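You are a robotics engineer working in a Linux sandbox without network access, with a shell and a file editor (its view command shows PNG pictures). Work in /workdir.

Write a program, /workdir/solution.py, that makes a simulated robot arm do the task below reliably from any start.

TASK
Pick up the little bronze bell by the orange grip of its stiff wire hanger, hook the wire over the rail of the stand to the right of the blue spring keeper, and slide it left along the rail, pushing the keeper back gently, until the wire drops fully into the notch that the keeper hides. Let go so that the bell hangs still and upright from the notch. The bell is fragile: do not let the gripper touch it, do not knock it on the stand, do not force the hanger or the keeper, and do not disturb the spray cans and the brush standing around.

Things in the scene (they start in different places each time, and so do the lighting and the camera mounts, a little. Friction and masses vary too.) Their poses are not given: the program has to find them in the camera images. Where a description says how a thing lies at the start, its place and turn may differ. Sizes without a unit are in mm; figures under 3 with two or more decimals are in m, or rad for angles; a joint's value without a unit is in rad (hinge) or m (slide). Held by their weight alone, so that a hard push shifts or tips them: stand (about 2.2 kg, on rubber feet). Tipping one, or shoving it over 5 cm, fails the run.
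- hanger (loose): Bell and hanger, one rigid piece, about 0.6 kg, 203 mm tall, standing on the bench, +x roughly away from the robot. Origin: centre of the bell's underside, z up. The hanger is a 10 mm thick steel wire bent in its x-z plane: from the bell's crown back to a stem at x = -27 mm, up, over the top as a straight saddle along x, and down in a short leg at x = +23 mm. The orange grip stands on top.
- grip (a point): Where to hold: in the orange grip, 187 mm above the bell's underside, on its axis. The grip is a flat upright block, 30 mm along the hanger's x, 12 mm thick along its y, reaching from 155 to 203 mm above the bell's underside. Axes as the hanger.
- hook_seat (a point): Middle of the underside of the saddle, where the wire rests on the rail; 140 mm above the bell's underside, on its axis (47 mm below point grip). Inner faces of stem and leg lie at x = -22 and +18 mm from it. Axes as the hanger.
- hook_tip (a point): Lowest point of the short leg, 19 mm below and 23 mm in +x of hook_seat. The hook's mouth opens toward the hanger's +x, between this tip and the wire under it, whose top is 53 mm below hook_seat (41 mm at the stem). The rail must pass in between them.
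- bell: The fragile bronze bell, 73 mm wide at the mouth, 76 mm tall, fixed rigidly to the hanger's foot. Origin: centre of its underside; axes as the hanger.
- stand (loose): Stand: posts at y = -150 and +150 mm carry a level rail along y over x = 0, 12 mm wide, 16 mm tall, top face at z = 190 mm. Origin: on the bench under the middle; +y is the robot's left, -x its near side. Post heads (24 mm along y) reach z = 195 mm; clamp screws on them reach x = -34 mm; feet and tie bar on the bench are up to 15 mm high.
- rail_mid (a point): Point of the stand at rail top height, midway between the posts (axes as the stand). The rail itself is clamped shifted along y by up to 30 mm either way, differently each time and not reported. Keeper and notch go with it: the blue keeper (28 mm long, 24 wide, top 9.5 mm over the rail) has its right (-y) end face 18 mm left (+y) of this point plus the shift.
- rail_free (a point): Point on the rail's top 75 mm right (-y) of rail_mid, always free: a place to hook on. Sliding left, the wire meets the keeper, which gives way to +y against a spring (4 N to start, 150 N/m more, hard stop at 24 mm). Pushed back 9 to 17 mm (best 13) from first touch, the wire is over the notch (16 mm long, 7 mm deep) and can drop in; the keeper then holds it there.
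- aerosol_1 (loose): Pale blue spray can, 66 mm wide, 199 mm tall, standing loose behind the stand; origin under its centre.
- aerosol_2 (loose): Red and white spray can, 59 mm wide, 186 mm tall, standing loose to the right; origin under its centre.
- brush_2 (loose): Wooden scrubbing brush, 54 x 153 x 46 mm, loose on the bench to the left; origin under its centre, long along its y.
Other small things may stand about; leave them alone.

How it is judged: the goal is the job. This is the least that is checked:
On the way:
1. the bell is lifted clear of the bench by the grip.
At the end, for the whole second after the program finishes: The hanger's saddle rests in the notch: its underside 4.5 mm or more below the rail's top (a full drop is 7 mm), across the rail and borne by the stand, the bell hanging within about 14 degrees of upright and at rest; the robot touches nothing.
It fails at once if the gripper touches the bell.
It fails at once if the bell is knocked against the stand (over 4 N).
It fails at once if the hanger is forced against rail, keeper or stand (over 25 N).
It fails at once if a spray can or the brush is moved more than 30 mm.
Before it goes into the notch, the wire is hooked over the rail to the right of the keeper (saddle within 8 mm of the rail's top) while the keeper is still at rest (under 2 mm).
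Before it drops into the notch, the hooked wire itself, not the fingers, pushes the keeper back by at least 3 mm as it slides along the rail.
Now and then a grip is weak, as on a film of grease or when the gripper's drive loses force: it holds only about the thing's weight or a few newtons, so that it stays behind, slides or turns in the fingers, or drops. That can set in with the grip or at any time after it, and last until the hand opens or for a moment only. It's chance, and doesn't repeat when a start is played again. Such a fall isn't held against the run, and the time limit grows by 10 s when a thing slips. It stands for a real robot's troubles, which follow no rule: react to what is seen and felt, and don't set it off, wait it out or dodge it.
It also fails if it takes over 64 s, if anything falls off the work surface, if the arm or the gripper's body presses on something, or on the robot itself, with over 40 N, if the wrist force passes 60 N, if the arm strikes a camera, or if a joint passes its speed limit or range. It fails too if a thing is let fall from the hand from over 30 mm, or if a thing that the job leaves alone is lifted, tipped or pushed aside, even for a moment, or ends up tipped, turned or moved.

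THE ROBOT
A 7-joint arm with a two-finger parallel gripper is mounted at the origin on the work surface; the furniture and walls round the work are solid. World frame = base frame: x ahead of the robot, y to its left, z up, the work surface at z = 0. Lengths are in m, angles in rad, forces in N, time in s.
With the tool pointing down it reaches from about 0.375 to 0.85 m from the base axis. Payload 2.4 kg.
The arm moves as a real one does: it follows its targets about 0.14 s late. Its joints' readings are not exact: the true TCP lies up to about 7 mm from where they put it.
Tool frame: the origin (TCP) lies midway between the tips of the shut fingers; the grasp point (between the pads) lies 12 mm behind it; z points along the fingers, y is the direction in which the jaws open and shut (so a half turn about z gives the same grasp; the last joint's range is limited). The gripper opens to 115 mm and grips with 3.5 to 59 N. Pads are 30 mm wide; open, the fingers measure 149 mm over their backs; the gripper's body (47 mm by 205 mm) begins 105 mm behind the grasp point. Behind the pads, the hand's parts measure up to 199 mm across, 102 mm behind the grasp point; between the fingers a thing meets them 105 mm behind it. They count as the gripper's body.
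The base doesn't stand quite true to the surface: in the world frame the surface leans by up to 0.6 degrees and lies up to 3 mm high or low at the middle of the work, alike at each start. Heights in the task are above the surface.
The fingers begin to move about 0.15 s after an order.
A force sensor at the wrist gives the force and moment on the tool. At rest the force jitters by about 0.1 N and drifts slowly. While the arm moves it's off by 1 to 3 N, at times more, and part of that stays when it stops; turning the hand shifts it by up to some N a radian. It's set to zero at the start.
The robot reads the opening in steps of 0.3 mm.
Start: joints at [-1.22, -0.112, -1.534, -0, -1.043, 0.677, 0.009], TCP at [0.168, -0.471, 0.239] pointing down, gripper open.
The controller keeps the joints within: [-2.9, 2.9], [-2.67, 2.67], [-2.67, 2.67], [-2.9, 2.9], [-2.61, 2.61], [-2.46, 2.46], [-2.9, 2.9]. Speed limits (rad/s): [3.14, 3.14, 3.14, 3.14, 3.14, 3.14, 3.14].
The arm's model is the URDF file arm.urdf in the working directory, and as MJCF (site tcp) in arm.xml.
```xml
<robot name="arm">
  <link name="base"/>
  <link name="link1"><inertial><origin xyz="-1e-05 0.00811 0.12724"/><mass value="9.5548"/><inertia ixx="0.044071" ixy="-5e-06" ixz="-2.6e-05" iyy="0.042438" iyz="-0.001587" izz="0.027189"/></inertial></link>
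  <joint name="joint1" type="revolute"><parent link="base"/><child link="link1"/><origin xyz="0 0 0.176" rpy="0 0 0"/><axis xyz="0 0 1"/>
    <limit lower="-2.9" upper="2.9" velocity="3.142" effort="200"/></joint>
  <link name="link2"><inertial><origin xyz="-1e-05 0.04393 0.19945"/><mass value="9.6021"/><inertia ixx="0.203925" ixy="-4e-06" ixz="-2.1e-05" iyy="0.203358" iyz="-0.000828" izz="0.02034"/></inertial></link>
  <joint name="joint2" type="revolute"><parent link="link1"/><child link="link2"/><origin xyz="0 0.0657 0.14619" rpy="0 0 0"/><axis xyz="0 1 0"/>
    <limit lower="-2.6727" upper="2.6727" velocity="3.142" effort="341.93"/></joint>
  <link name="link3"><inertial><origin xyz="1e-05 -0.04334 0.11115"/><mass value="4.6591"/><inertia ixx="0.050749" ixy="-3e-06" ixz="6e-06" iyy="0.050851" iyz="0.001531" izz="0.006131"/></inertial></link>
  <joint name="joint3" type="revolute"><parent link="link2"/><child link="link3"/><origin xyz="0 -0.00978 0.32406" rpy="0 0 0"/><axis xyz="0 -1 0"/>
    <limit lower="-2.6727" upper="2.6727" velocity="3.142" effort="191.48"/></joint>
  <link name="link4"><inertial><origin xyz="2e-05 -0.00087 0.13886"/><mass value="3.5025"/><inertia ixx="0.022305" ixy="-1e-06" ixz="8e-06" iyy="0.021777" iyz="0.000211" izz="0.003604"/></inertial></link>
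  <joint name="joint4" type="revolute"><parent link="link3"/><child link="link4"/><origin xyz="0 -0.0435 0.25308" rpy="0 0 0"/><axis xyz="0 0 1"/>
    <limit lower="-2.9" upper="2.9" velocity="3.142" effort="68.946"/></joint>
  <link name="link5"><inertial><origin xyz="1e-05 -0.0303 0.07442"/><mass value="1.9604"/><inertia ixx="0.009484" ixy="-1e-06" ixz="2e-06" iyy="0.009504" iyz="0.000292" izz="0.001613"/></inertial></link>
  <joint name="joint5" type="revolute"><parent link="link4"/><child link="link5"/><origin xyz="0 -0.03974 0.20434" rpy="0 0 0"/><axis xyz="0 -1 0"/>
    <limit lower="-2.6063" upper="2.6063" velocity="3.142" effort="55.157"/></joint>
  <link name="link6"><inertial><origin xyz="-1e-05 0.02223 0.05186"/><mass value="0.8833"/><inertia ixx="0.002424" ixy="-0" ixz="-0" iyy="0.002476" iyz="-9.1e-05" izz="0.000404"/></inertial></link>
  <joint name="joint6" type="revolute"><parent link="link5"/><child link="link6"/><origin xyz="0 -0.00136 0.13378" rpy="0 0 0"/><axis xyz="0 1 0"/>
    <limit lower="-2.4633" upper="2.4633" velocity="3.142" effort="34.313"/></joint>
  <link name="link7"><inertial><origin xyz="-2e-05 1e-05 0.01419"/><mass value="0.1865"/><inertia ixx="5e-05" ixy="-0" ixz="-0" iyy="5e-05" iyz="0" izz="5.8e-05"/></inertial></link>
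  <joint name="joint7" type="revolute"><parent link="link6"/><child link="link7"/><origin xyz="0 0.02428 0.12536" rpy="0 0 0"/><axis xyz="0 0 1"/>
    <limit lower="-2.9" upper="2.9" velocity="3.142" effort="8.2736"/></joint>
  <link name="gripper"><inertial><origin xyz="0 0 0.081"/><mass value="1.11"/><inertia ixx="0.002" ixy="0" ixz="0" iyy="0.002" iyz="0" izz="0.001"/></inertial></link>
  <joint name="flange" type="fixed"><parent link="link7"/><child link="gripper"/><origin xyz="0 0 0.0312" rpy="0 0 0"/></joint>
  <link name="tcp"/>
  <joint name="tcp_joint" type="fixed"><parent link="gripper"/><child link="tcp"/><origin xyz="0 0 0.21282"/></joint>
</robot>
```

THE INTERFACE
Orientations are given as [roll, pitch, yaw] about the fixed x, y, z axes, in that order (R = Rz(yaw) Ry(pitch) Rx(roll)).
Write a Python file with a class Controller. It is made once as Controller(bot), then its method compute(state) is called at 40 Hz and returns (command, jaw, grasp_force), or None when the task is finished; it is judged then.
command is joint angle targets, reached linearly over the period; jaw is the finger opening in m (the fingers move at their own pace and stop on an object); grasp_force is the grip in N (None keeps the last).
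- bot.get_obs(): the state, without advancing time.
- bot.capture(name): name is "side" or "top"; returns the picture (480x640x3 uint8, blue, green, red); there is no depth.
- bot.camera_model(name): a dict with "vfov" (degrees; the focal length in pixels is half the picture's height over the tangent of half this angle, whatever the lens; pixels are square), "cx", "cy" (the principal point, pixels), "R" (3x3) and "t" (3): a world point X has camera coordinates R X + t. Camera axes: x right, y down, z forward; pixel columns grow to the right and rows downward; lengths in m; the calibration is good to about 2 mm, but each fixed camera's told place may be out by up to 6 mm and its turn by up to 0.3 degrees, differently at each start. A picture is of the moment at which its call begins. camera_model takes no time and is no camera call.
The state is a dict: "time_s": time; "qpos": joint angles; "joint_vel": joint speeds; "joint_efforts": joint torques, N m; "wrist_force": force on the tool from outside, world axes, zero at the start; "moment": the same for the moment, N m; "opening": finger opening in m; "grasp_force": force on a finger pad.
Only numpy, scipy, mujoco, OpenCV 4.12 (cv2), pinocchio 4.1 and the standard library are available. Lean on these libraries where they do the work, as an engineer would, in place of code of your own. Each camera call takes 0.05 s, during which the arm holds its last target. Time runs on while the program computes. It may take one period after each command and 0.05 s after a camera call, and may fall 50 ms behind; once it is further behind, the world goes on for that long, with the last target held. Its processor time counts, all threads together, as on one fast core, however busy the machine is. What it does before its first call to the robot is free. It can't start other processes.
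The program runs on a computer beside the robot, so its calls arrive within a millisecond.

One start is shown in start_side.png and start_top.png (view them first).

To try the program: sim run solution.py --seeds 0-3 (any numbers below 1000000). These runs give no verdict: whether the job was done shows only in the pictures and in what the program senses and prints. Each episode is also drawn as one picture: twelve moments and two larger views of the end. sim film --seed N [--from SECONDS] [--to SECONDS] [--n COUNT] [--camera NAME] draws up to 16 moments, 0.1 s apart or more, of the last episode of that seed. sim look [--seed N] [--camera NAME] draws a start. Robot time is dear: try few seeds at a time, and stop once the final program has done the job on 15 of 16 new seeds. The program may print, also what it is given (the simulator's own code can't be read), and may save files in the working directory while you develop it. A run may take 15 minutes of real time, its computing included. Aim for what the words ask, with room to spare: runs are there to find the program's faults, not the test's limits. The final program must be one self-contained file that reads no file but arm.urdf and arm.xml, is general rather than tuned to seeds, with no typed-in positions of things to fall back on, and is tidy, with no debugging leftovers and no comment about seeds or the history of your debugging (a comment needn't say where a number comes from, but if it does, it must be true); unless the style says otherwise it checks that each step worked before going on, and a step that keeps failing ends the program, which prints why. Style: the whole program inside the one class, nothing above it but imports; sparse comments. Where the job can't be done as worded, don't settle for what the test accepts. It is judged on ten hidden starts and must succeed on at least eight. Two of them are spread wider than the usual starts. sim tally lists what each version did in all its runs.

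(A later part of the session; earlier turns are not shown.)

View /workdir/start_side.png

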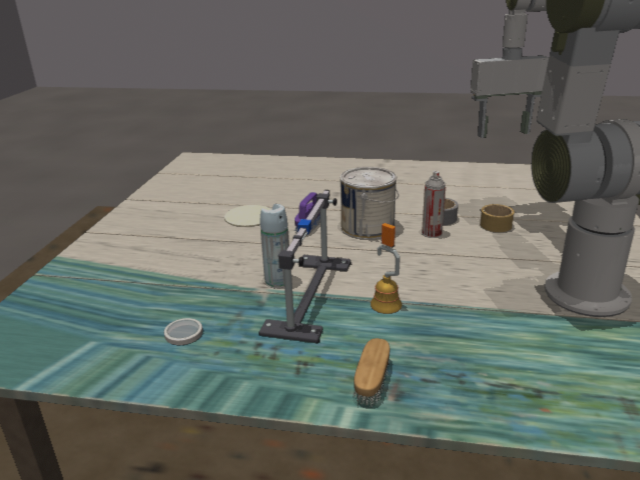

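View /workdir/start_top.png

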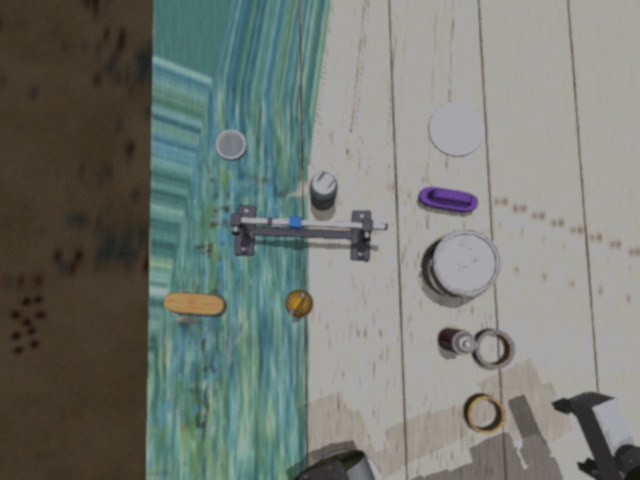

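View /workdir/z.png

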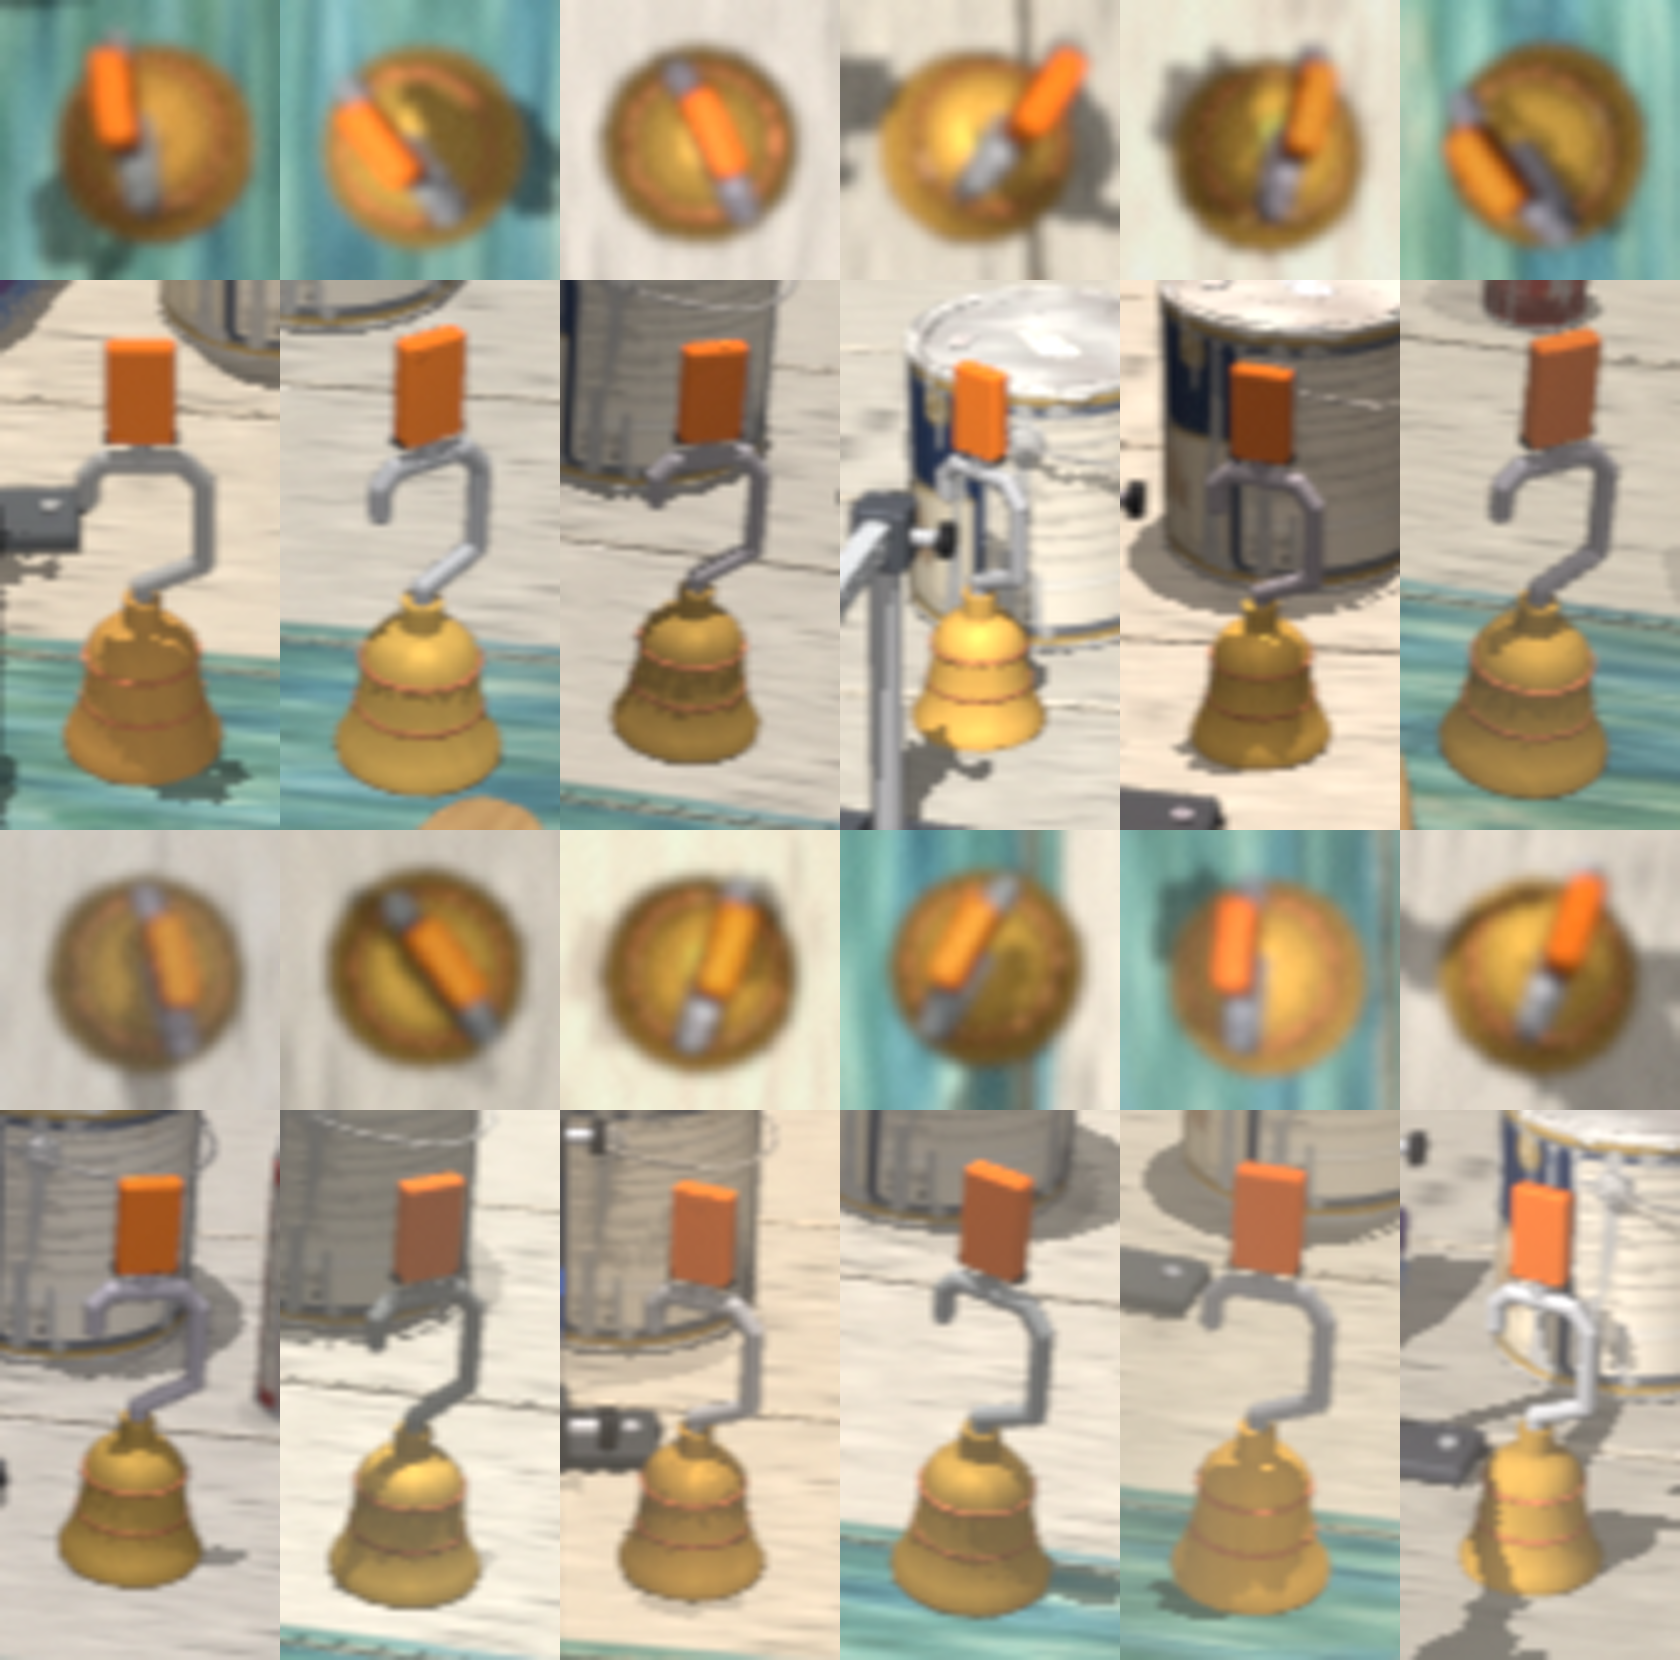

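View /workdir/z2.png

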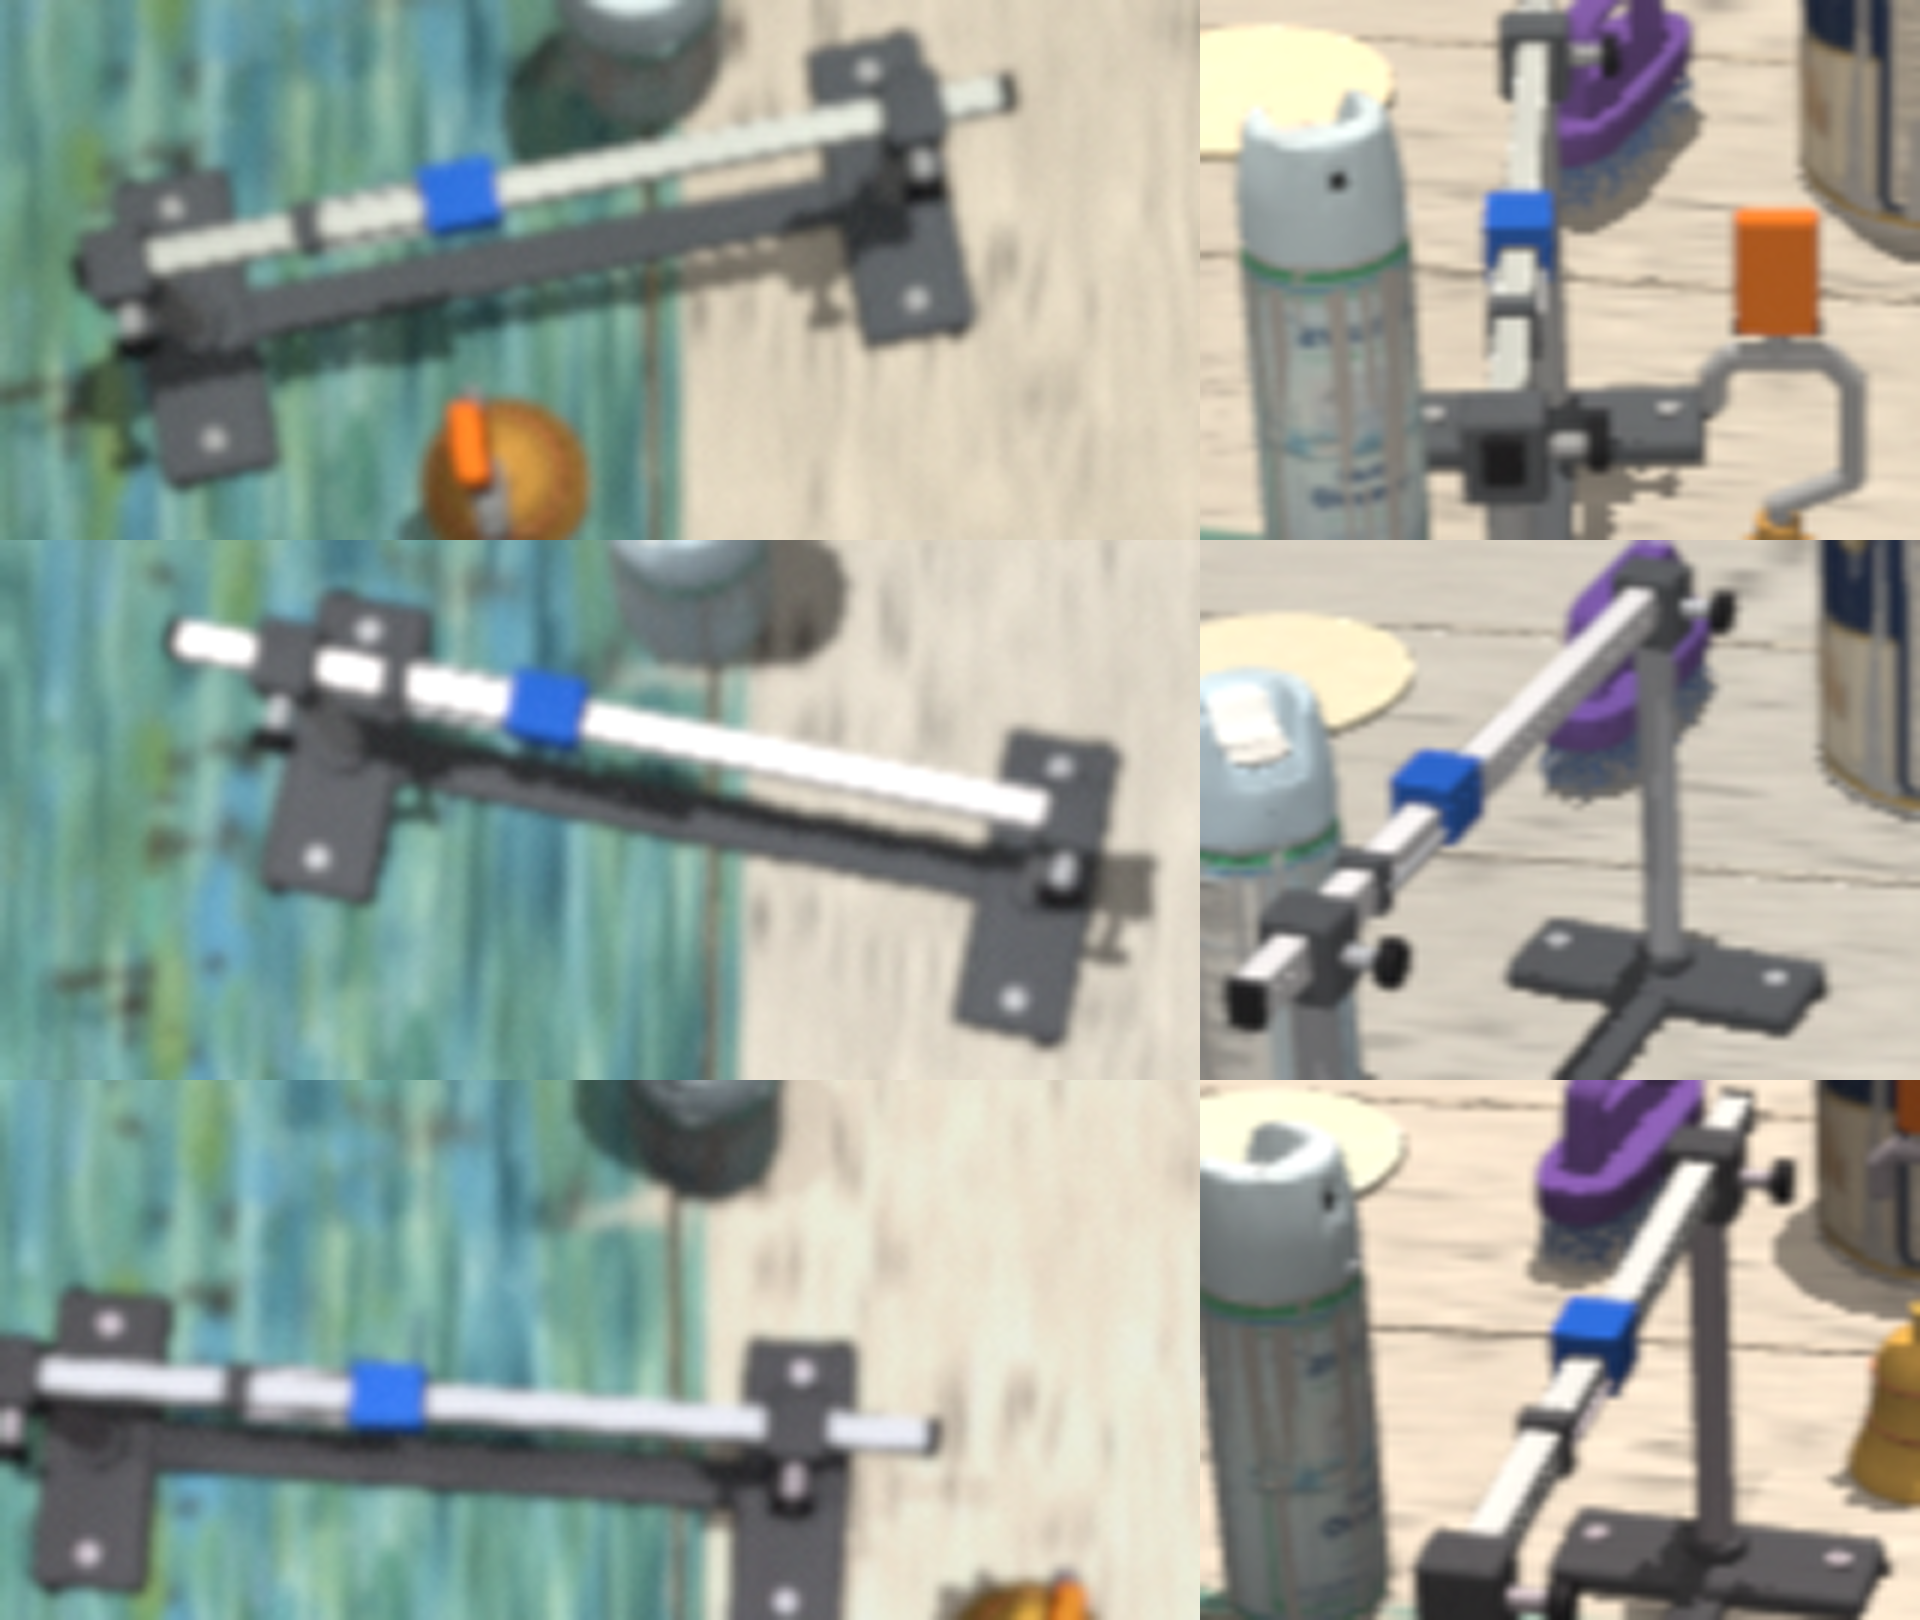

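```bash
cd /workdir; cat > v3.py <<'E'
import pickle,cv2,numpy as np
D=[pickle.load(open(f'd/s{k}.pkl','rb')) for k in range(12)]
S=[(326,278),(379,292),(381,250),(354,225),(352,228),(408,308),(380,240),(380,258),(384,243),(378,272),(348,278),(346,242)]
G=[(140,395),(430,395),(713,400),(980,420),(1262,420),(1562,395),(150,1235),(430,1235),(703,1240),(995,1230),(1268,1230),(1540,1245)]
B=[(140,750),(420,760),(685,735),(980,725),(1260,740),(1525,760),(130,1560),(405,1580),(690,1570),(970,1580),(1250,1580),(1540,1560)]
GT=[(112,95),(375,145),(710,135),(1050,90),(1313,100),(1485,175),(172,960),(440,965),(728,945),(962,940),(1235,945),(1575,920)]
T=[(272,250),(276,305),(336,288),(392,252),(360,265),(258,335),(346,288),(322,290),(336,292),(302,290),(277,272),(354,268)]
for k,d in enumerate(D):
    im=np.mean(d['side'],0).astype(np.float32)/255; h=cv2.cvtColor(im,cv2.COLOR_BGR2HSV)
    f=lambda p:h[int(S[k][1]-55+(p[1]%830-280)/5),int(S[k][0]-28+(p[0]%280)/5)].round(2)
    ht=cv2.cvtColor(np.mean(d['top'],0).astype(np.float32)/255,cv2.COLOR_BGR2HSV)
    p=GT[k]
    print(k,f(G[k]),f(B[k]),ht[int(T[k][1]-20+p[1]%830/7),int(T[k][0]-20+p[0]%280/7)].round(2),ht[T[k][1],T[k][0]-9].round(2))
o=[]
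for k in (0,4,7,10):
  r=[]
  for n in('side','top'):
    h=cv2.cvtColor(np.mean(D[k][n],0).astype(np.float32)/255,cv2.COLOR_BGR2HSV);H,Sa,V=cv2.split(h)
    m=(np.mean(D[k][n],0)*.5).astype(np.uint8)
    m[(H>8)&(H<30)&(Sa>.48)&(V>.15)]=(0,128,255)
    m[(H>=30)&(H<50)&(Sa>.48)&(V>.15)]=(0,255,255)
    m[((H<8)|(H>345))&(Sa>.35)&(V>.1)]=(0,0,255)
    m[(H>208)&(H<235)&(Sa>.55)&(V>.2)]=(255,100,0)
    r.append(m)
  o.append(np.hstack(r))
cv2.imwrite('z.png',np.vstack(o))
E
python v3.py
```

View /workdir/z.png

```text
0 [24.4   0.82  0.48] [34.51  0.61  0.42] [24.88  0.85  0.78] [31.97  0.68  0.29]
1 [25.14  0.81  0.48] [40.    0.58  0.52] [25.14  0.81  0.87] [25.93  0.79  0.79]
2 [23.14  0.81  0.38] [37.85  0.59  0.43] [23.42  0.79  0.86] [34.82  0.63  0.47]
3 [24.42  0.82  0.64] [38.12  0.62  0.81] [24.98  0.86  0.82] [32.83  0.63  0.53]
4 [22.46  0.81  0.33] [37.77  0.63  0.41] [32.    0.78  0.65] [28.03  0.64  0.31]
5 [21.03  0.61  0.37] [38.88  0.56  0.45] [33.57  0.78  0.66] [29.64  0.82  0.54]
6 [24.58  0.83  0.46] [39.01  0.59  0.49] [33.76  0.66  0.58] [32.81  0.47  0.38]
7 [20.65  0.52  0.39] [40.66  0.52  0.53] [30.75  0.81  0.58] [33.69  0.65  0.41]
8 [20.26  0.63  0.48] [36.88  0.56  0.54] [36.52  0.77  0.67] [33.64  0.63  0.45]
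9 [20.2   0.61  0.43] [38.3   0.52  0.47] [33.85  0.73  0.71] [33.52  0.67  0.48]
10 [19.92  0.6   0.52] [37.64  0.53  0.53] [22.37  0.75  0.83] [33.73  0.55  0.41]
11 [21.36  0.71  0.71] [38.26  0.55  0.63] [24.42  0.86  0.75] [32.58  0.64  0.55]
```

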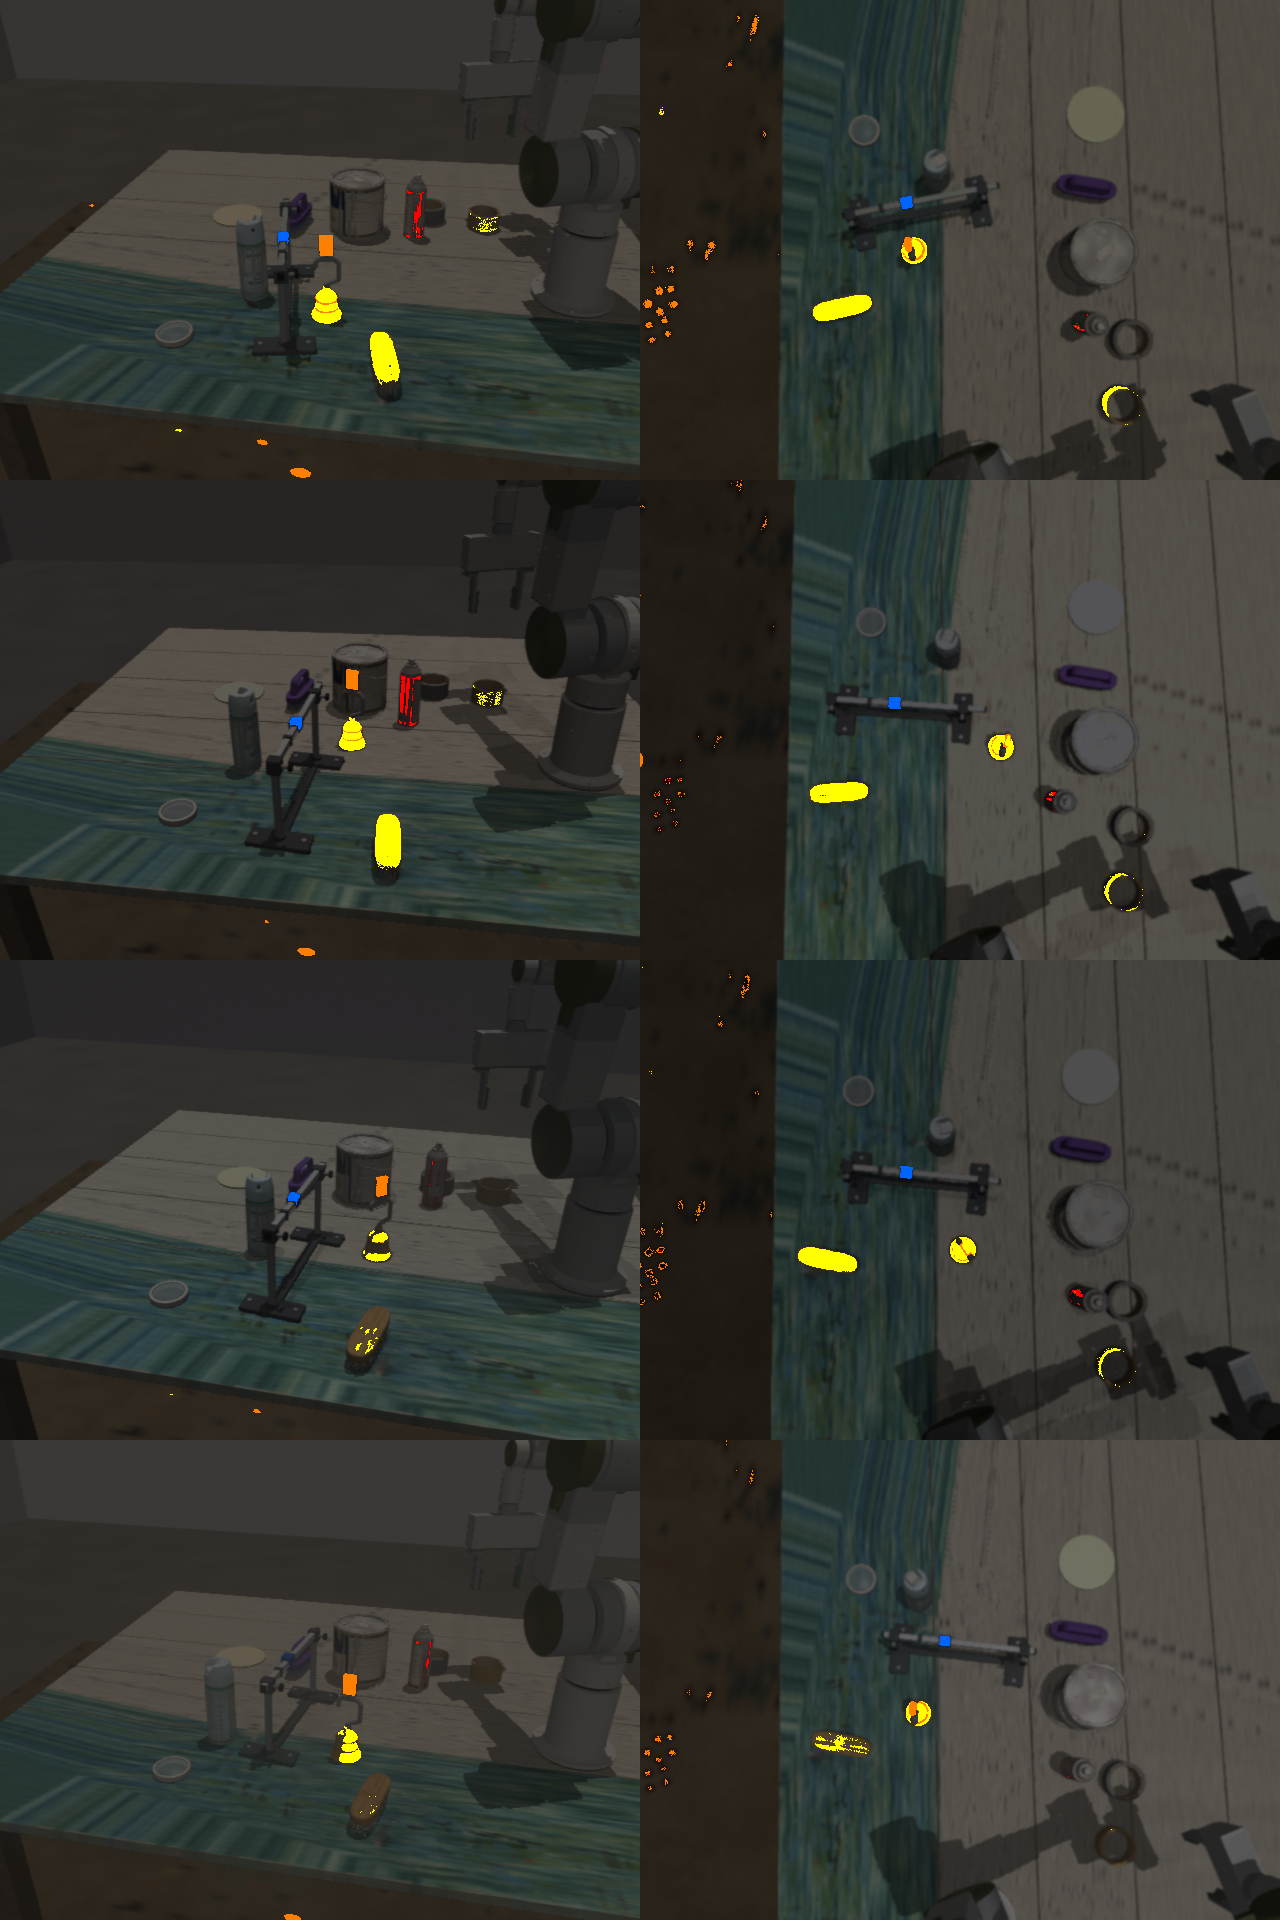

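```bash
cd /workdir; cat > vis.py <<'E'
import itertools
import cv2, numpy as np
from scipy.optimize import least_squares
from scipy.ndimage import map_coordinates
from scipy.spatial.transform import Rotation

class V:
    RAIL_TOP=.190
    BELL_PROFILE=((.0365,0.),(.0355,.004),(.028,.02),(.0235,.042),(.019,.055),(.008,.064),(.008,.076))
    def setup(self,cams):
        self.cams={}
        for name,m in cams.items():
            f=240/np.tan(np.radians(m['vfov'])/2)
            K=np.array([[f,0,m['cx']],[0,f,m['cy']],[0,0,1]])
            self.cams[name]=(K@m['R'],-m['R'].T@m['t'])
        self.grip_box=self.box((-.015,.015),(-.006,.006),(.155,.203))
        self.keeper_box=self.box((-.012,.012),(-.014,.014),(-.004,.0095))
        a=np.linspace(0,2*np.pi,24,endpoint=False)
        rings=[np.c_[r*np.cos(a),r*np.sin(a),np.full(len(a),z)] for r,z in self.BELL_PROFILE]
        self.bell_parts=[np.vstack(rings[:3]),np.vstack(rings[2:6]),np.vstack(rings[5:])]
    @staticmethod
    def box(*r): return np.array(list(itertools.product(*r)))
    @staticmethod
    def turn(yaw,pitch=0.,roll=0.): return Rotation.from_euler('xyz',[roll,pitch,yaw]).as_matrix()
    def project(self,cam,pts):
        P,eye=self.cams[cam]; h=(pts-eye)@P.T
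        return h[...,:2]/h[...,2:]
    def on_plane(self,cam,px,axis,level):
        P,eye=self.cams[cam]; d=np.linalg.solve(P,[px[0],px[1],1.])
        return eye+d*(level-eye[axis])/d[axis]
    @staticmethod
    def tint(img,kind):
        hue,sat,val=cv2.split(cv2.cvtColor(img,cv2.COLOR_BGR2HSV))
        lo,hi={'orange':(10,30),'warm':(5,50),'blue':(206,238)}[kind]
        return sat*((hue>lo)&(hue<hi)&(val>.12))
    @staticmethod
    def blobs(mask,lo,hi):
        n,lab,st,c=cv2.connectedComponentsWithStats(mask.astype(np.uint8))
        return [(c[i],st[i,4]) for i in range(1,n) if lo<=st[i,4]<=hi]
    def cover(self,cam,parts,grid):
        depth=np.full(len(grid),-np.inf)
        for part in parts:
            uv=self.project(cam,part)
            uv=uv[cv2.convexHull(uv.astype(np.float32),returnPoints=False)[:,0]]
            e=np.roll(uv,-1,0)-uv
            n=np.c_[-e[:,1],e[:,0]]/np.linalg.norm(e,axis=1)[:,None]
            depth=np.maximum(depth,(grid@n.T-(n*uv).sum(1)).min(1))
        return .5+.5*np.tanh(depth/.8)
    def fit(self,cam,tint,shape,start,scale,margin=6):
        uv=self.project(cam,np.vstack(shape(start)))
        lo=np.clip(uv.min(0)-margin,0,[638,478]).astype(int);hi=np.clip(uv.max(0)+margin,lo+1,[639,479]).astype(int)
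        grid=np.mgrid[lo[0]:hi[0]+1,lo[1]:hi[1]+1].reshape(2,-1).T
        seen=tint[grid[:,1],grid[:,0]]
        level=np.percentile(seen[self.cover(cam,shape(start),grid)>.4],65)
        seen=np.clip((seen-(.2+level)/2)/.16+.5,0,1)
        r=least_squares(lambda p:self.cover(cam,shape(start+p*scale),grid)-seen,np.zeros(len(start)),max_nfev=15,xtol=1e-3,ftol=1e-3)
        m=r.fun+seen
        return start+r.x*scale,np.minimum(m,seen).sum()/np.maximum(m,seen).sum()
    def find_rail(self,top,side):
        blue=self.tint(top,'blue')
        px,_=max(self.blobs(blue>.55,50,260),key=lambda b:b[1])
        k=self.on_plane('top',px,2,.1975);k[2]=.19
        along=np.r_[np.arange(-.135,-.02,.002),np.arange(.02,.05,.002)]
        def contrast(yaw,off):
            pts=np.stack(np.broadcast_arrays(off+np.array([-.0105,-.002,.002,.0105])[:,None],along,0.),-1)@self.turn(yaw).T+k
            uv=self.project('top',pts)
            v=map_coordinates(top[...,0],[uv[...,1],uv[...,0]],order=1)
            return (np.minimum(v[1]-v[0],.08)+np.minimum(v[2]-v[3],.08)).mean()+.3*(v[1]+v[2]-v[0]-v[3]).mean()
        s,yaw=max((contrast(a,0),a) for a in np.radians(np.arange(-40,40,1.)))
        s,yaw,off=max((contrast(a,o),a,o) for a in yaw+np.radians(np.arange(-1.5,1.6,.25)) for o in np.arange(-.0015,.0016,.0005))
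        bs=self.tint(side,'blue')
        px,_=min(self.blobs(bs>.42,25,400),key=lambda b:np.linalg.norm(b[0]-self.project('side',k)))
        g=self.on_plane('side',px,1,k[1])
        R=self.turn(yaw)
        p,q=self.fit('side',bs,lambda p:[self.keeper_box@R.T+[p[0],k[1],p[1]]],g[[0,2]],.002)
        return k,yaw,s,off,np.array([p[0],k[1],p[1]]),q
    def find_hanger(self,top,side):
        orange=self.tint(side,'orange');warm=self.tint(top,'warm')
        best=[]
        discs=self.blobs(cv2.morphologyEx((warm>.42).astype(np.uint8),cv2.MORPH_CLOSE,np.ones((5,5))),300,1000)
        for gp,_ in self.blobs(orange>.42,100,600):
            for bp,_ in discs:
                b=self.on_plane('top',bp,2,0.)
                g=self.on_plane('side',gp,1,b[1])
                best.append((np.linalg.norm(g-b-[0,0,.179]),b,g))
        e,b,g=min(best,key=lambda c:c[0])
        fits=[self.fit('side',orange,lambda p:[self.grip_box@self.turn(p[2]).T+[p[0],b[1],p[1]]],np.array([g[0],g[2]-.179,a]),np.array([.002,.002,.1])) for a in(-.5,.5)]
        p,q=max(fits,key=lambda f:f[1])
        t,qt=self.fit('top',warm,lambda t:[self.bell_parts[0]+[t[0],t[1],0],self.grip_box@self.turn(p[2]).T+[t[0],t[1],0]],b[:2],.002)
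        ws=self.tint(side,'warm')
        pb,qb=self.fit('side',ws,lambda t:[x+[t[0],b[1],t[1]] for x in self.bell_parts],p[:2],.002)
        return e,t,qt,np.array([p[0],b[1],p[1]]),p[2],q,pb,qb
if __name__=='__main__':
    import pickle,time
    np.set_printoptions(precision=1,suppress=True,linewidth=200)
    out=[]
    for k in range(12):
        d=pickle.load(open(f'd/s{k}.pkl','rb'));v=V();v.setup(d['cam'])
        top,side=[np.mean(d[n][:2],0).astype(np.float32)/255 for n in('top','side')]
        t0=time.time();K,yaw,s,off,Ks,q=v.find_rail(top,side);t1=time.time()
        e,t,qt,h,hy,qh,pb,qb=v.find_hanger(top,side)
        print(k,K*1e3,f'{np.degrees(yaw):.1f} s{s:.2f} off{off*1e3:.1f}',(Ks-K)*1e3,f'{q:.2f} | {e*1e3:.0f}',t*1e3,f'{qt:.2f}',(h-[*t,0])*1e3,f'{np.degrees(hy):.1f} {qh:.2f}',(pb-h[[0,2]])*1e3,f'{qb:.2f} t {t1-t0:.2f} {time.time()-t1:.2f}')
        def dr(img,cam,c,parts,w,hh,z=6):
            c=v.project(cam,c).astype(int);o=c-[w,hh]
            im=cv2.resize(np.clip(img[o[1]:o[1]+2*hh,o[0]:o[0]+2*w]*350,0,255).astype(np.uint8),None,fx=z,fy=z,interpolation=cv2.INTER_CUBIC)
            for p in parts: cv2.polylines(im,[cv2.convexHull(((v.project(cam,p)-o+.5)*z-.5).astype(np.int32))],True,(0,255,0))
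            return im
        R=v.turn(hy);Rk=v.turn(yaw);rail=v.box((-.006,.006),(-.12,.06),(0,0))@Rk.T
        out.append(np.vstack([dr(side,'side',h+[0,0,.1],[v.grip_box@R.T+h]+[x+h for x in v.bell_parts],25,56),dr(top,'top',np.r_[t,.05],[v.grip_box@R.T+[*t,0],v.bell_parts[0]+[*t,0]],25,20),dr(side,'side',Ks,[v.keeper_box@Rk.T+Ks,rail+Ks],25,22)]))
    cv2.imwrite('z.png',np.vstack([np.hstack(out[:6]),np.hstack(out[6:])]))
E
OMP_NUM_THREADS=1 python vis.py
```

View /workdir/z.png

```text
0 [648.1 166.2 190. ] 10.5 s0.29 off1.5 [1.1 0.  1.9] 0.72 | 2 [558.2 163.9] 0.78 [ 0.6 -0.2  0.7] 9.3 0.83 [0.6 4.3] 0.90 t 0.04 0.06
1 [688.3 153.7 190. ] -10.5 s0.34 off0.0 [ -4.8   0.  -12.7] 0.69 | 13 [451.7 173.9] 0.76 [ -5.5   0.3 -12. ] 58.1 0.85 [-0.1  1.5] 0.85 t 0.03 0.05
2 [658.9 120.8 190. ] 2.8 s0.31 off1.5 [1.7 0.  0.6] 0.71 | 1 [472.2  13.4] 0.75 [-1.4  0.3  0.6] 51.4 0.85 [0.7 1. ] 0.90 t 0.03 0.05
3 [618.4 203.4 190. ] -9.0 s0.37 off0.5 [  3.5   0.  -12. ] 0.71 | 12 [ 564.3 -130.7] 0.79 [  2.6  -2.1 -11.6] -49.0 0.84 [0.1 0.6] 0.89 t 0.03 0.04
4 [624.7 198.  190. ] -4.5 s0.34 off0.5 [ 1.8  0.  -3.7] 0.68 | 2 [537.8 -55.3] 0.75 [ 0.9 -0.3 -2.6] -37.2 0.86 [-0.2  1.4] 0.89 t 0.03 0.05
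5 [688.3 125.4 190. ] -10.0 s0.25 off1.0 [ 7.   0.  -6.3] 0.65 | 8 [388.9 202. ] 0.71 [ 5.3 -0.4 -7. ] 56.3 0.83 [0.4 2.3] 0.90 t 0.03 0.05
6 [617.6 144.6 190. ] -3.5 s0.23 off0.5 [ 0.5  0.  -3.4] 0.71 | 7 [473.  -28.5] 0.71 [-3.9  0.9 -4.5] 48.8 0.85 [1.7 1.1] 0.90 t 0.03 0.05
7 [635.6 150.7 190. ] -6.5 s0.30 off0.5 [ 1.3  0.  -2.2] 0.70 | 3 [468.5  21.7] 0.76 [-1.9  0.3 -2.6] 53.9 0.88 [1. 1.] 0.86 t 0.03 0.05
8 [541.  103.5 190. ] 7.0 s0.35 off0.0 [-1.2  0.   8.3] 0.59 | 6 [476.7   3.4] 0.77 [-2.4  0.   5.5] -40.7 0.87 [0.4 2.1] 0.90 t 0.03 0.05
9 [656.7 218.  190. ] 6.2 s0.31 off1.5 [ -1.6   0.  -10.2] 0.55 | 14 [483.4 111.2] 0.72 [ -3.6  -0.6 -14.2] -44.7 0.86 [0.5 0.8] 0.90 t 0.03 0.05
10 [667.5  66.9 190. ] -8.2 s0.32 off1.0 [ 2.8  0.  -5.2] 0.57 | 8 [518.3 140.6] 0.77 [ 0.3 -0.8 -8.7] 4.8 0.88 [0.  0.4] 0.90 t 0.04 0.05
11 [675.4  75.3 190. ] -5.0 s0.27 off1.5 [19.8  0.   0.1] 0.67 | 18 [549.2 -31.5] 0.77 [18.5 -0.6 -0.2] -39.9 0.85 [-0.2  0.6] 0.89 t 0.03 0.05
```

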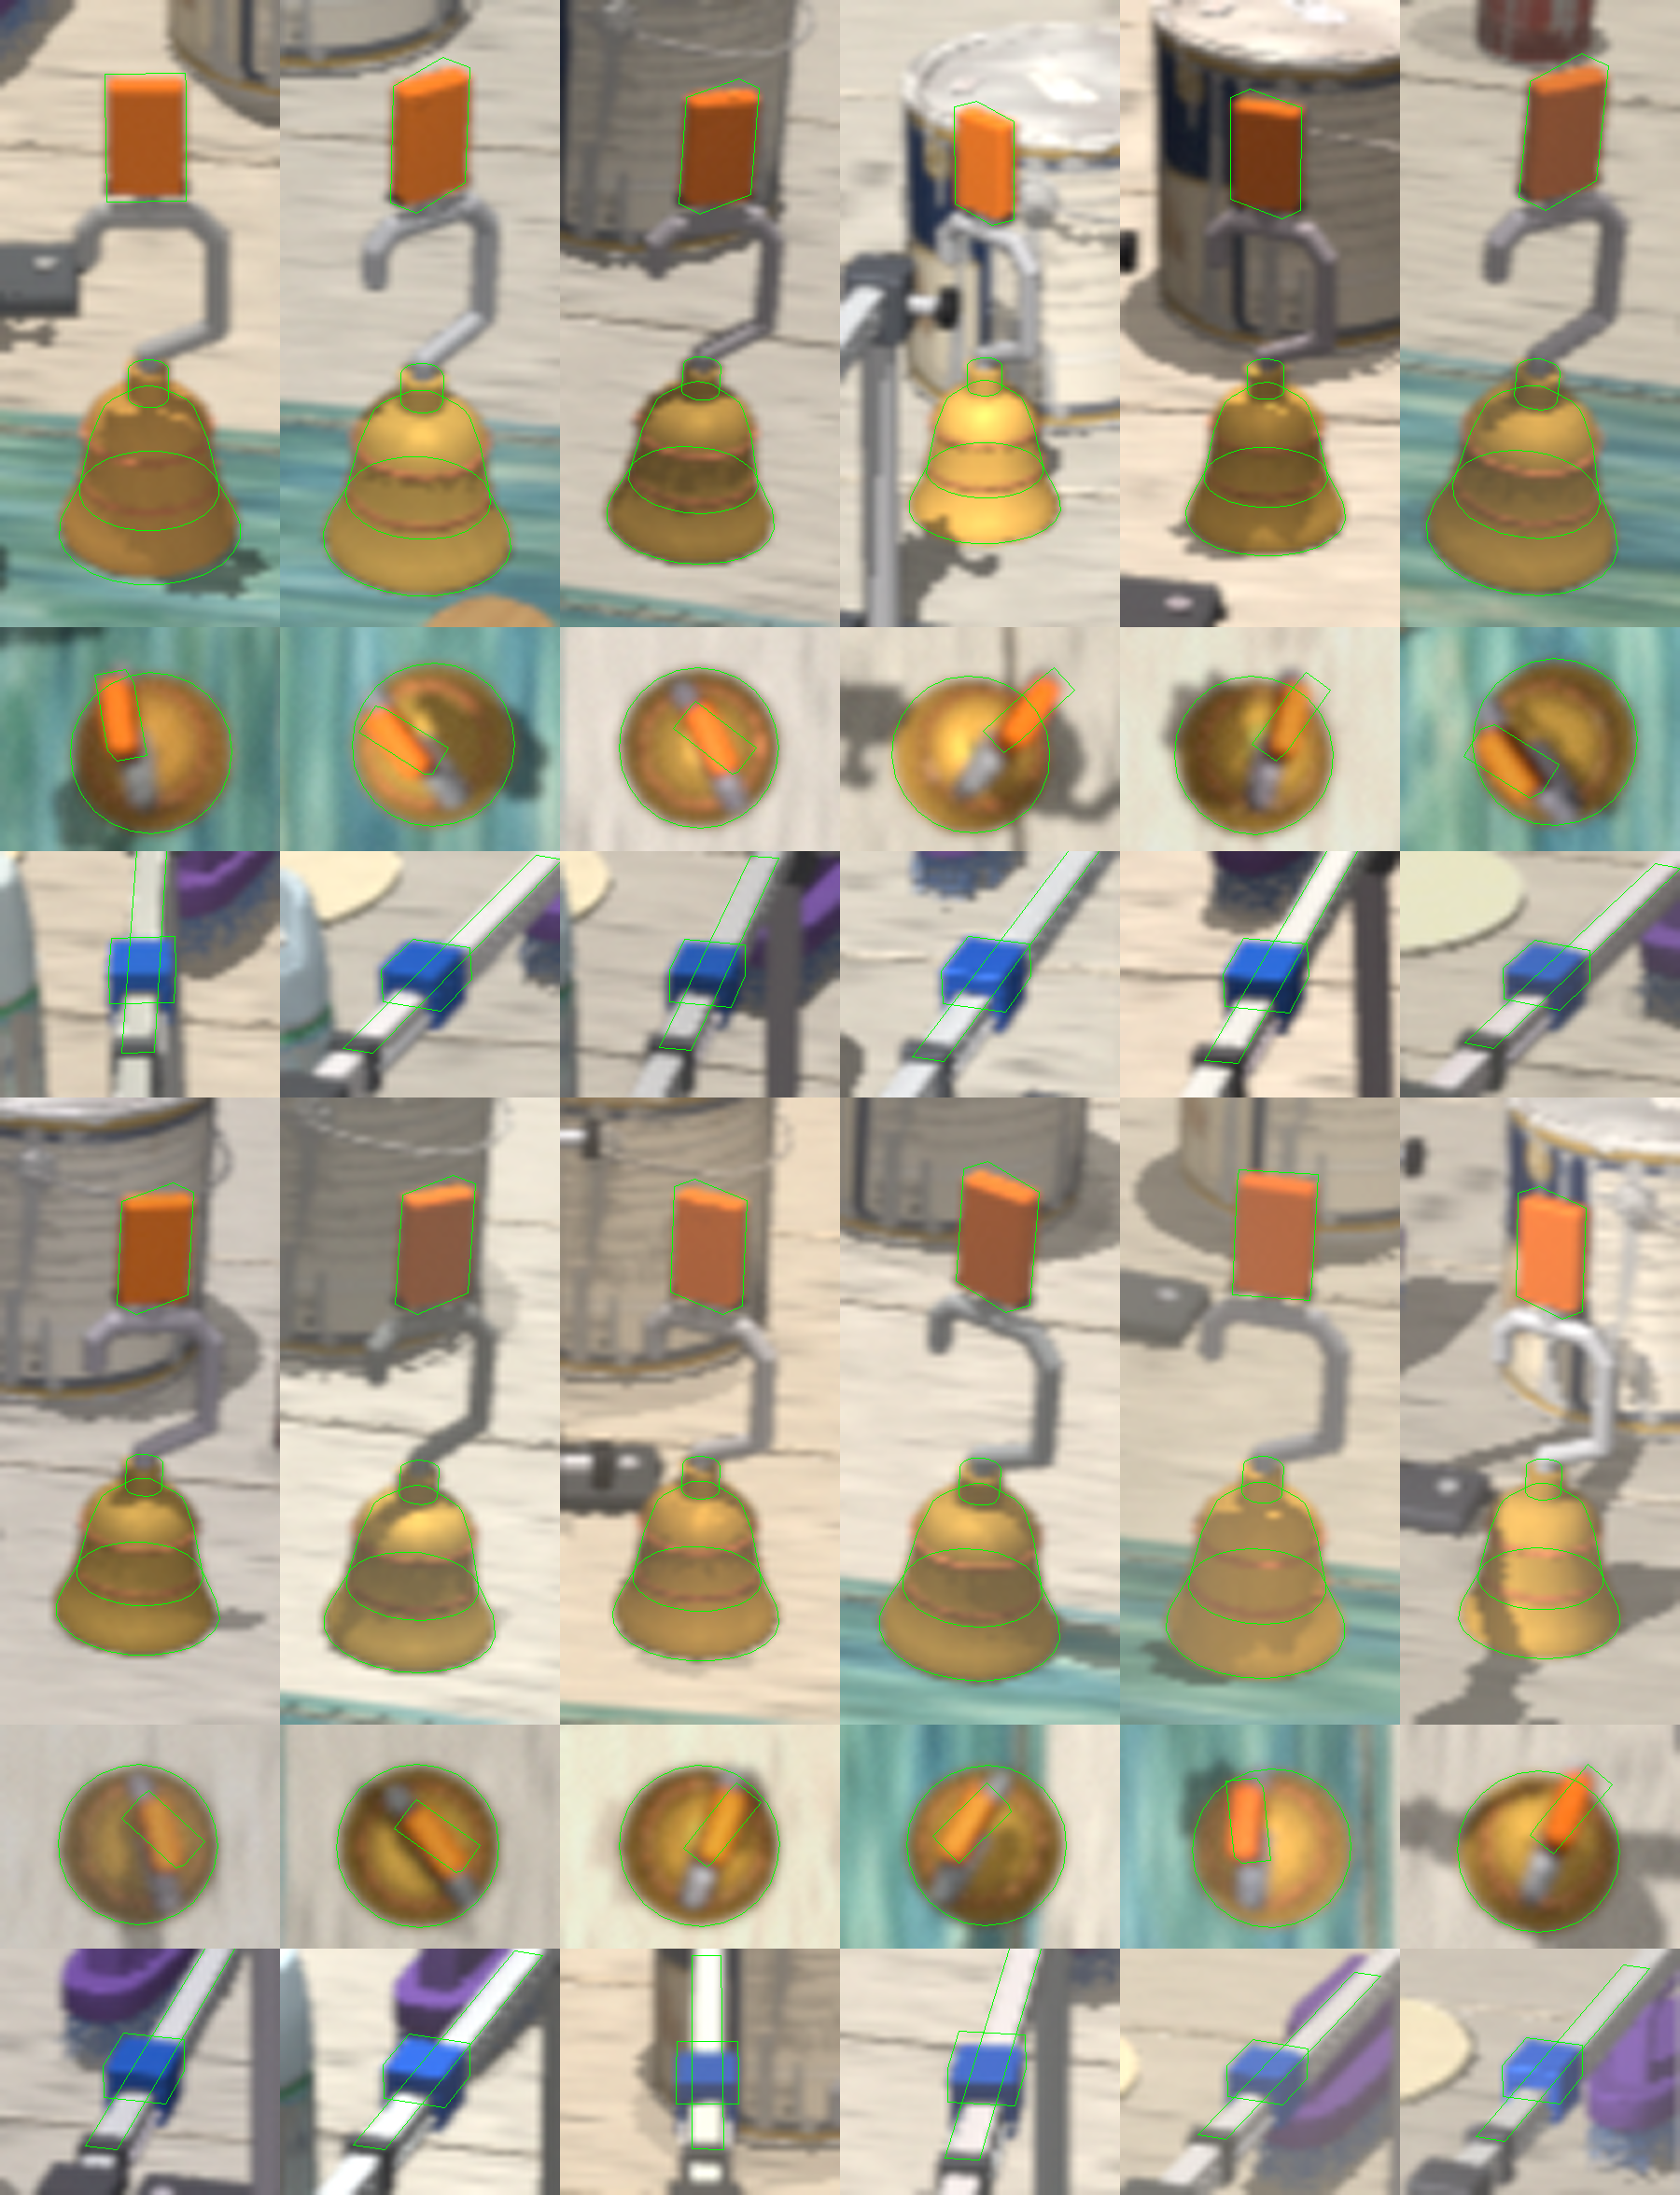

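```bash
cd /workdir; mkdir -p e; (sed '/^if __name__/,$d' vis.py; cat <<'E'
import mujoco, pickle, os
class Controller(V):
    DT=.025
    def __init__(s,bot):
        s.model=mujoco.MjModel.from_xml_path('arm.xml');s.data=mujoco.MjData(s.model)
        s.bot=bot;s.setup({n:bot.camera_model(n) for n in('side','top')})
        s.state=bot.get_obs();s.q=s.state['qpos'].copy();s.rest=s.q.copy()
        s.pos,R=s.fk(s.q);s.yaw=np.arctan2(-R[0,1],R[1,1]);s.jaw=.115;s.force=40
        s.log=[];s.pics=[];s.tag=''
        s.script=s.run()
    def fk(s,q):
        s.data.qpos[:]=q;mujoco.mj_kinematics(s.model,s.data)
        return s.data.site_xpos[0].copy(),s.data.site_xmat[0].reshape(3,3).copy()
    def command(s,pos,yaw):
        goal=s.turn(yaw,np.pi);J=np.zeros((6,7));q=s.q.copy()
        for i in range(3):
            p,R=s.fk(q);mujoco.mj_comPos(s.model,s.data);mujoco.mj_jacSite(s.model,s.data,J[:3],J[3:],0)
            e=np.r_[pos-p,Rotation.from_matrix(goal@R.T).as_rotvec()]
            q+=J.T@np.linalg.solve(J@J.T+1e-5*np.eye(6),e)
        s.q,s.pos,s.yaw=q,np.array(pos),yaw
    def move(s,goal,yaw,T):
        p0,y0=s.pos,s.yaw;n=int(T/s.DT)
        for i in range(1,n+1):
            u=i/n;u=u**3*(10-15*u+6*u*u)
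            s.command(p0+u*(goal-p0),y0+u*(yaw-y0));yield
    def wait(s,T):
        for i in range(int(T/s.DT)): yield
    def snap(s,tag):
        d={n:[s.bot.capture(n) for _ in range(2)] for n in('side','top')};d['tcp']=s.fk(s.state['qpos']);d['open']=s.state['opening'];d['tag']=tag
        s.pics.append(d);return [np.mean(d[n],0).astype(np.float32)/255 for n in('top','side')]
    def compute(s,st):
        s.state=st;s.log.append((s.tag,st,s.pos.copy(),s.fk(st['qpos'])[0],s.jaw))
        try: next(s.script)
        except StopIteration:
            pickle.dump(dict(log=s.log,pics=s.pics,cam={n:s.bot.camera_model(n) for n in('side','top')}),open(f'/workdir/e/e{len(os.listdir("/workdir/e"))}.pkl','wb'));return None
        return s.q,s.jaw,s.force
    def run(s):
        top,side=s.snap('start');K,ry,_,_,Ks,_=s.find_rail(top,side);e,t,qt,h,hy,*_=s.find_hanger(top,side)
        hy*=.65;g=np.array([(t[0]+h[0])/2,t[1],.172])
        yield from s.move(s.pos+[.03,0,.08],s.yaw,.8)
        s.jaw=.05
        yield from s.move(np.array([.42,-.2,.32]),-.4,1.5)
        yield from s.move(g+[0,0,.06],hy,1.5);yield from s.wait(.5);s.snap('above')
        s.jaw=0;yield from s.wait(1);s.snap('shut');s.jaw=.05;yield from s.wait(1)
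        s.tag='down';yield from s.move(g,hy,1.2);yield from s.wait(.5);s.snap('around')
        s.tag='close'
        while s.jaw>0: s.jaw=max(0,s.jaw-.0005);yield
        yield from s.wait(.5);s.snap('held')
        s.tag='lift';yield from s.move(g+[0,0,.077],hy,1.5);yield from s.wait(.5);s.snap('lifted')
        R=s.turn(ry);p=(K+Ks)/2+R@[-.07,-.055,0];p[2]=s.pos[2]
        s.tag='carry';yield from s.move(p,ry,2);yield from s.wait(.7);s.snap('pre')
        s.tag='slow';yield from s.move(p+R@[0,.04,0],ry,3);yield from s.wait(.7)
        s.tag='back';yield from s.move(np.r_[g[:2],p[2]],ry,2);yield from s.move(g+[0,0,.01],ry,1.2);yield from s.wait(.5)
        s.tag='touch';f0=s.state['wrist_force'][2]
        while s.state['wrist_force'][2]-f0<10 and s.pos[2]>.16: s.command(s.pos-[0,0,.0001],ry);yield
        yield from s.wait(.7);s.jaw=.05;yield from s.wait(1)
E
) > probe.py; sim run probe.py --seeds 1,7,11
```

```text
seed 1: ran (30.67 s)
  peaks (forces smoothed over 0.04 s; joint_speed as a share of its limit): {'wrist_N': 8.38, 'joint_speed': 0.3}
seed 7: stopped at 23.88 s: the force at the wrist passed 60 N (23.88 s)
  peaks (forces smoothed over 0.04 s; joint_speed as a share of its limit): {'wrist_N': 60.23, 'joint_speed': 0.3}
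seed 11: ran (30.45 s)
  peaks (forces smoothed over 0.04 s; joint_speed as a share of its limit): {'wrist_N': 8.3, 'joint_speed': 0.3}
seed 1 drawn, picture: /workdir/pics/film_15_1.png
seed 7 drawn, picture: /workdir/pics/film_15_7.png
seed 11 drawn, picture: /workdir/pics/film_15_11.png
3 run
```

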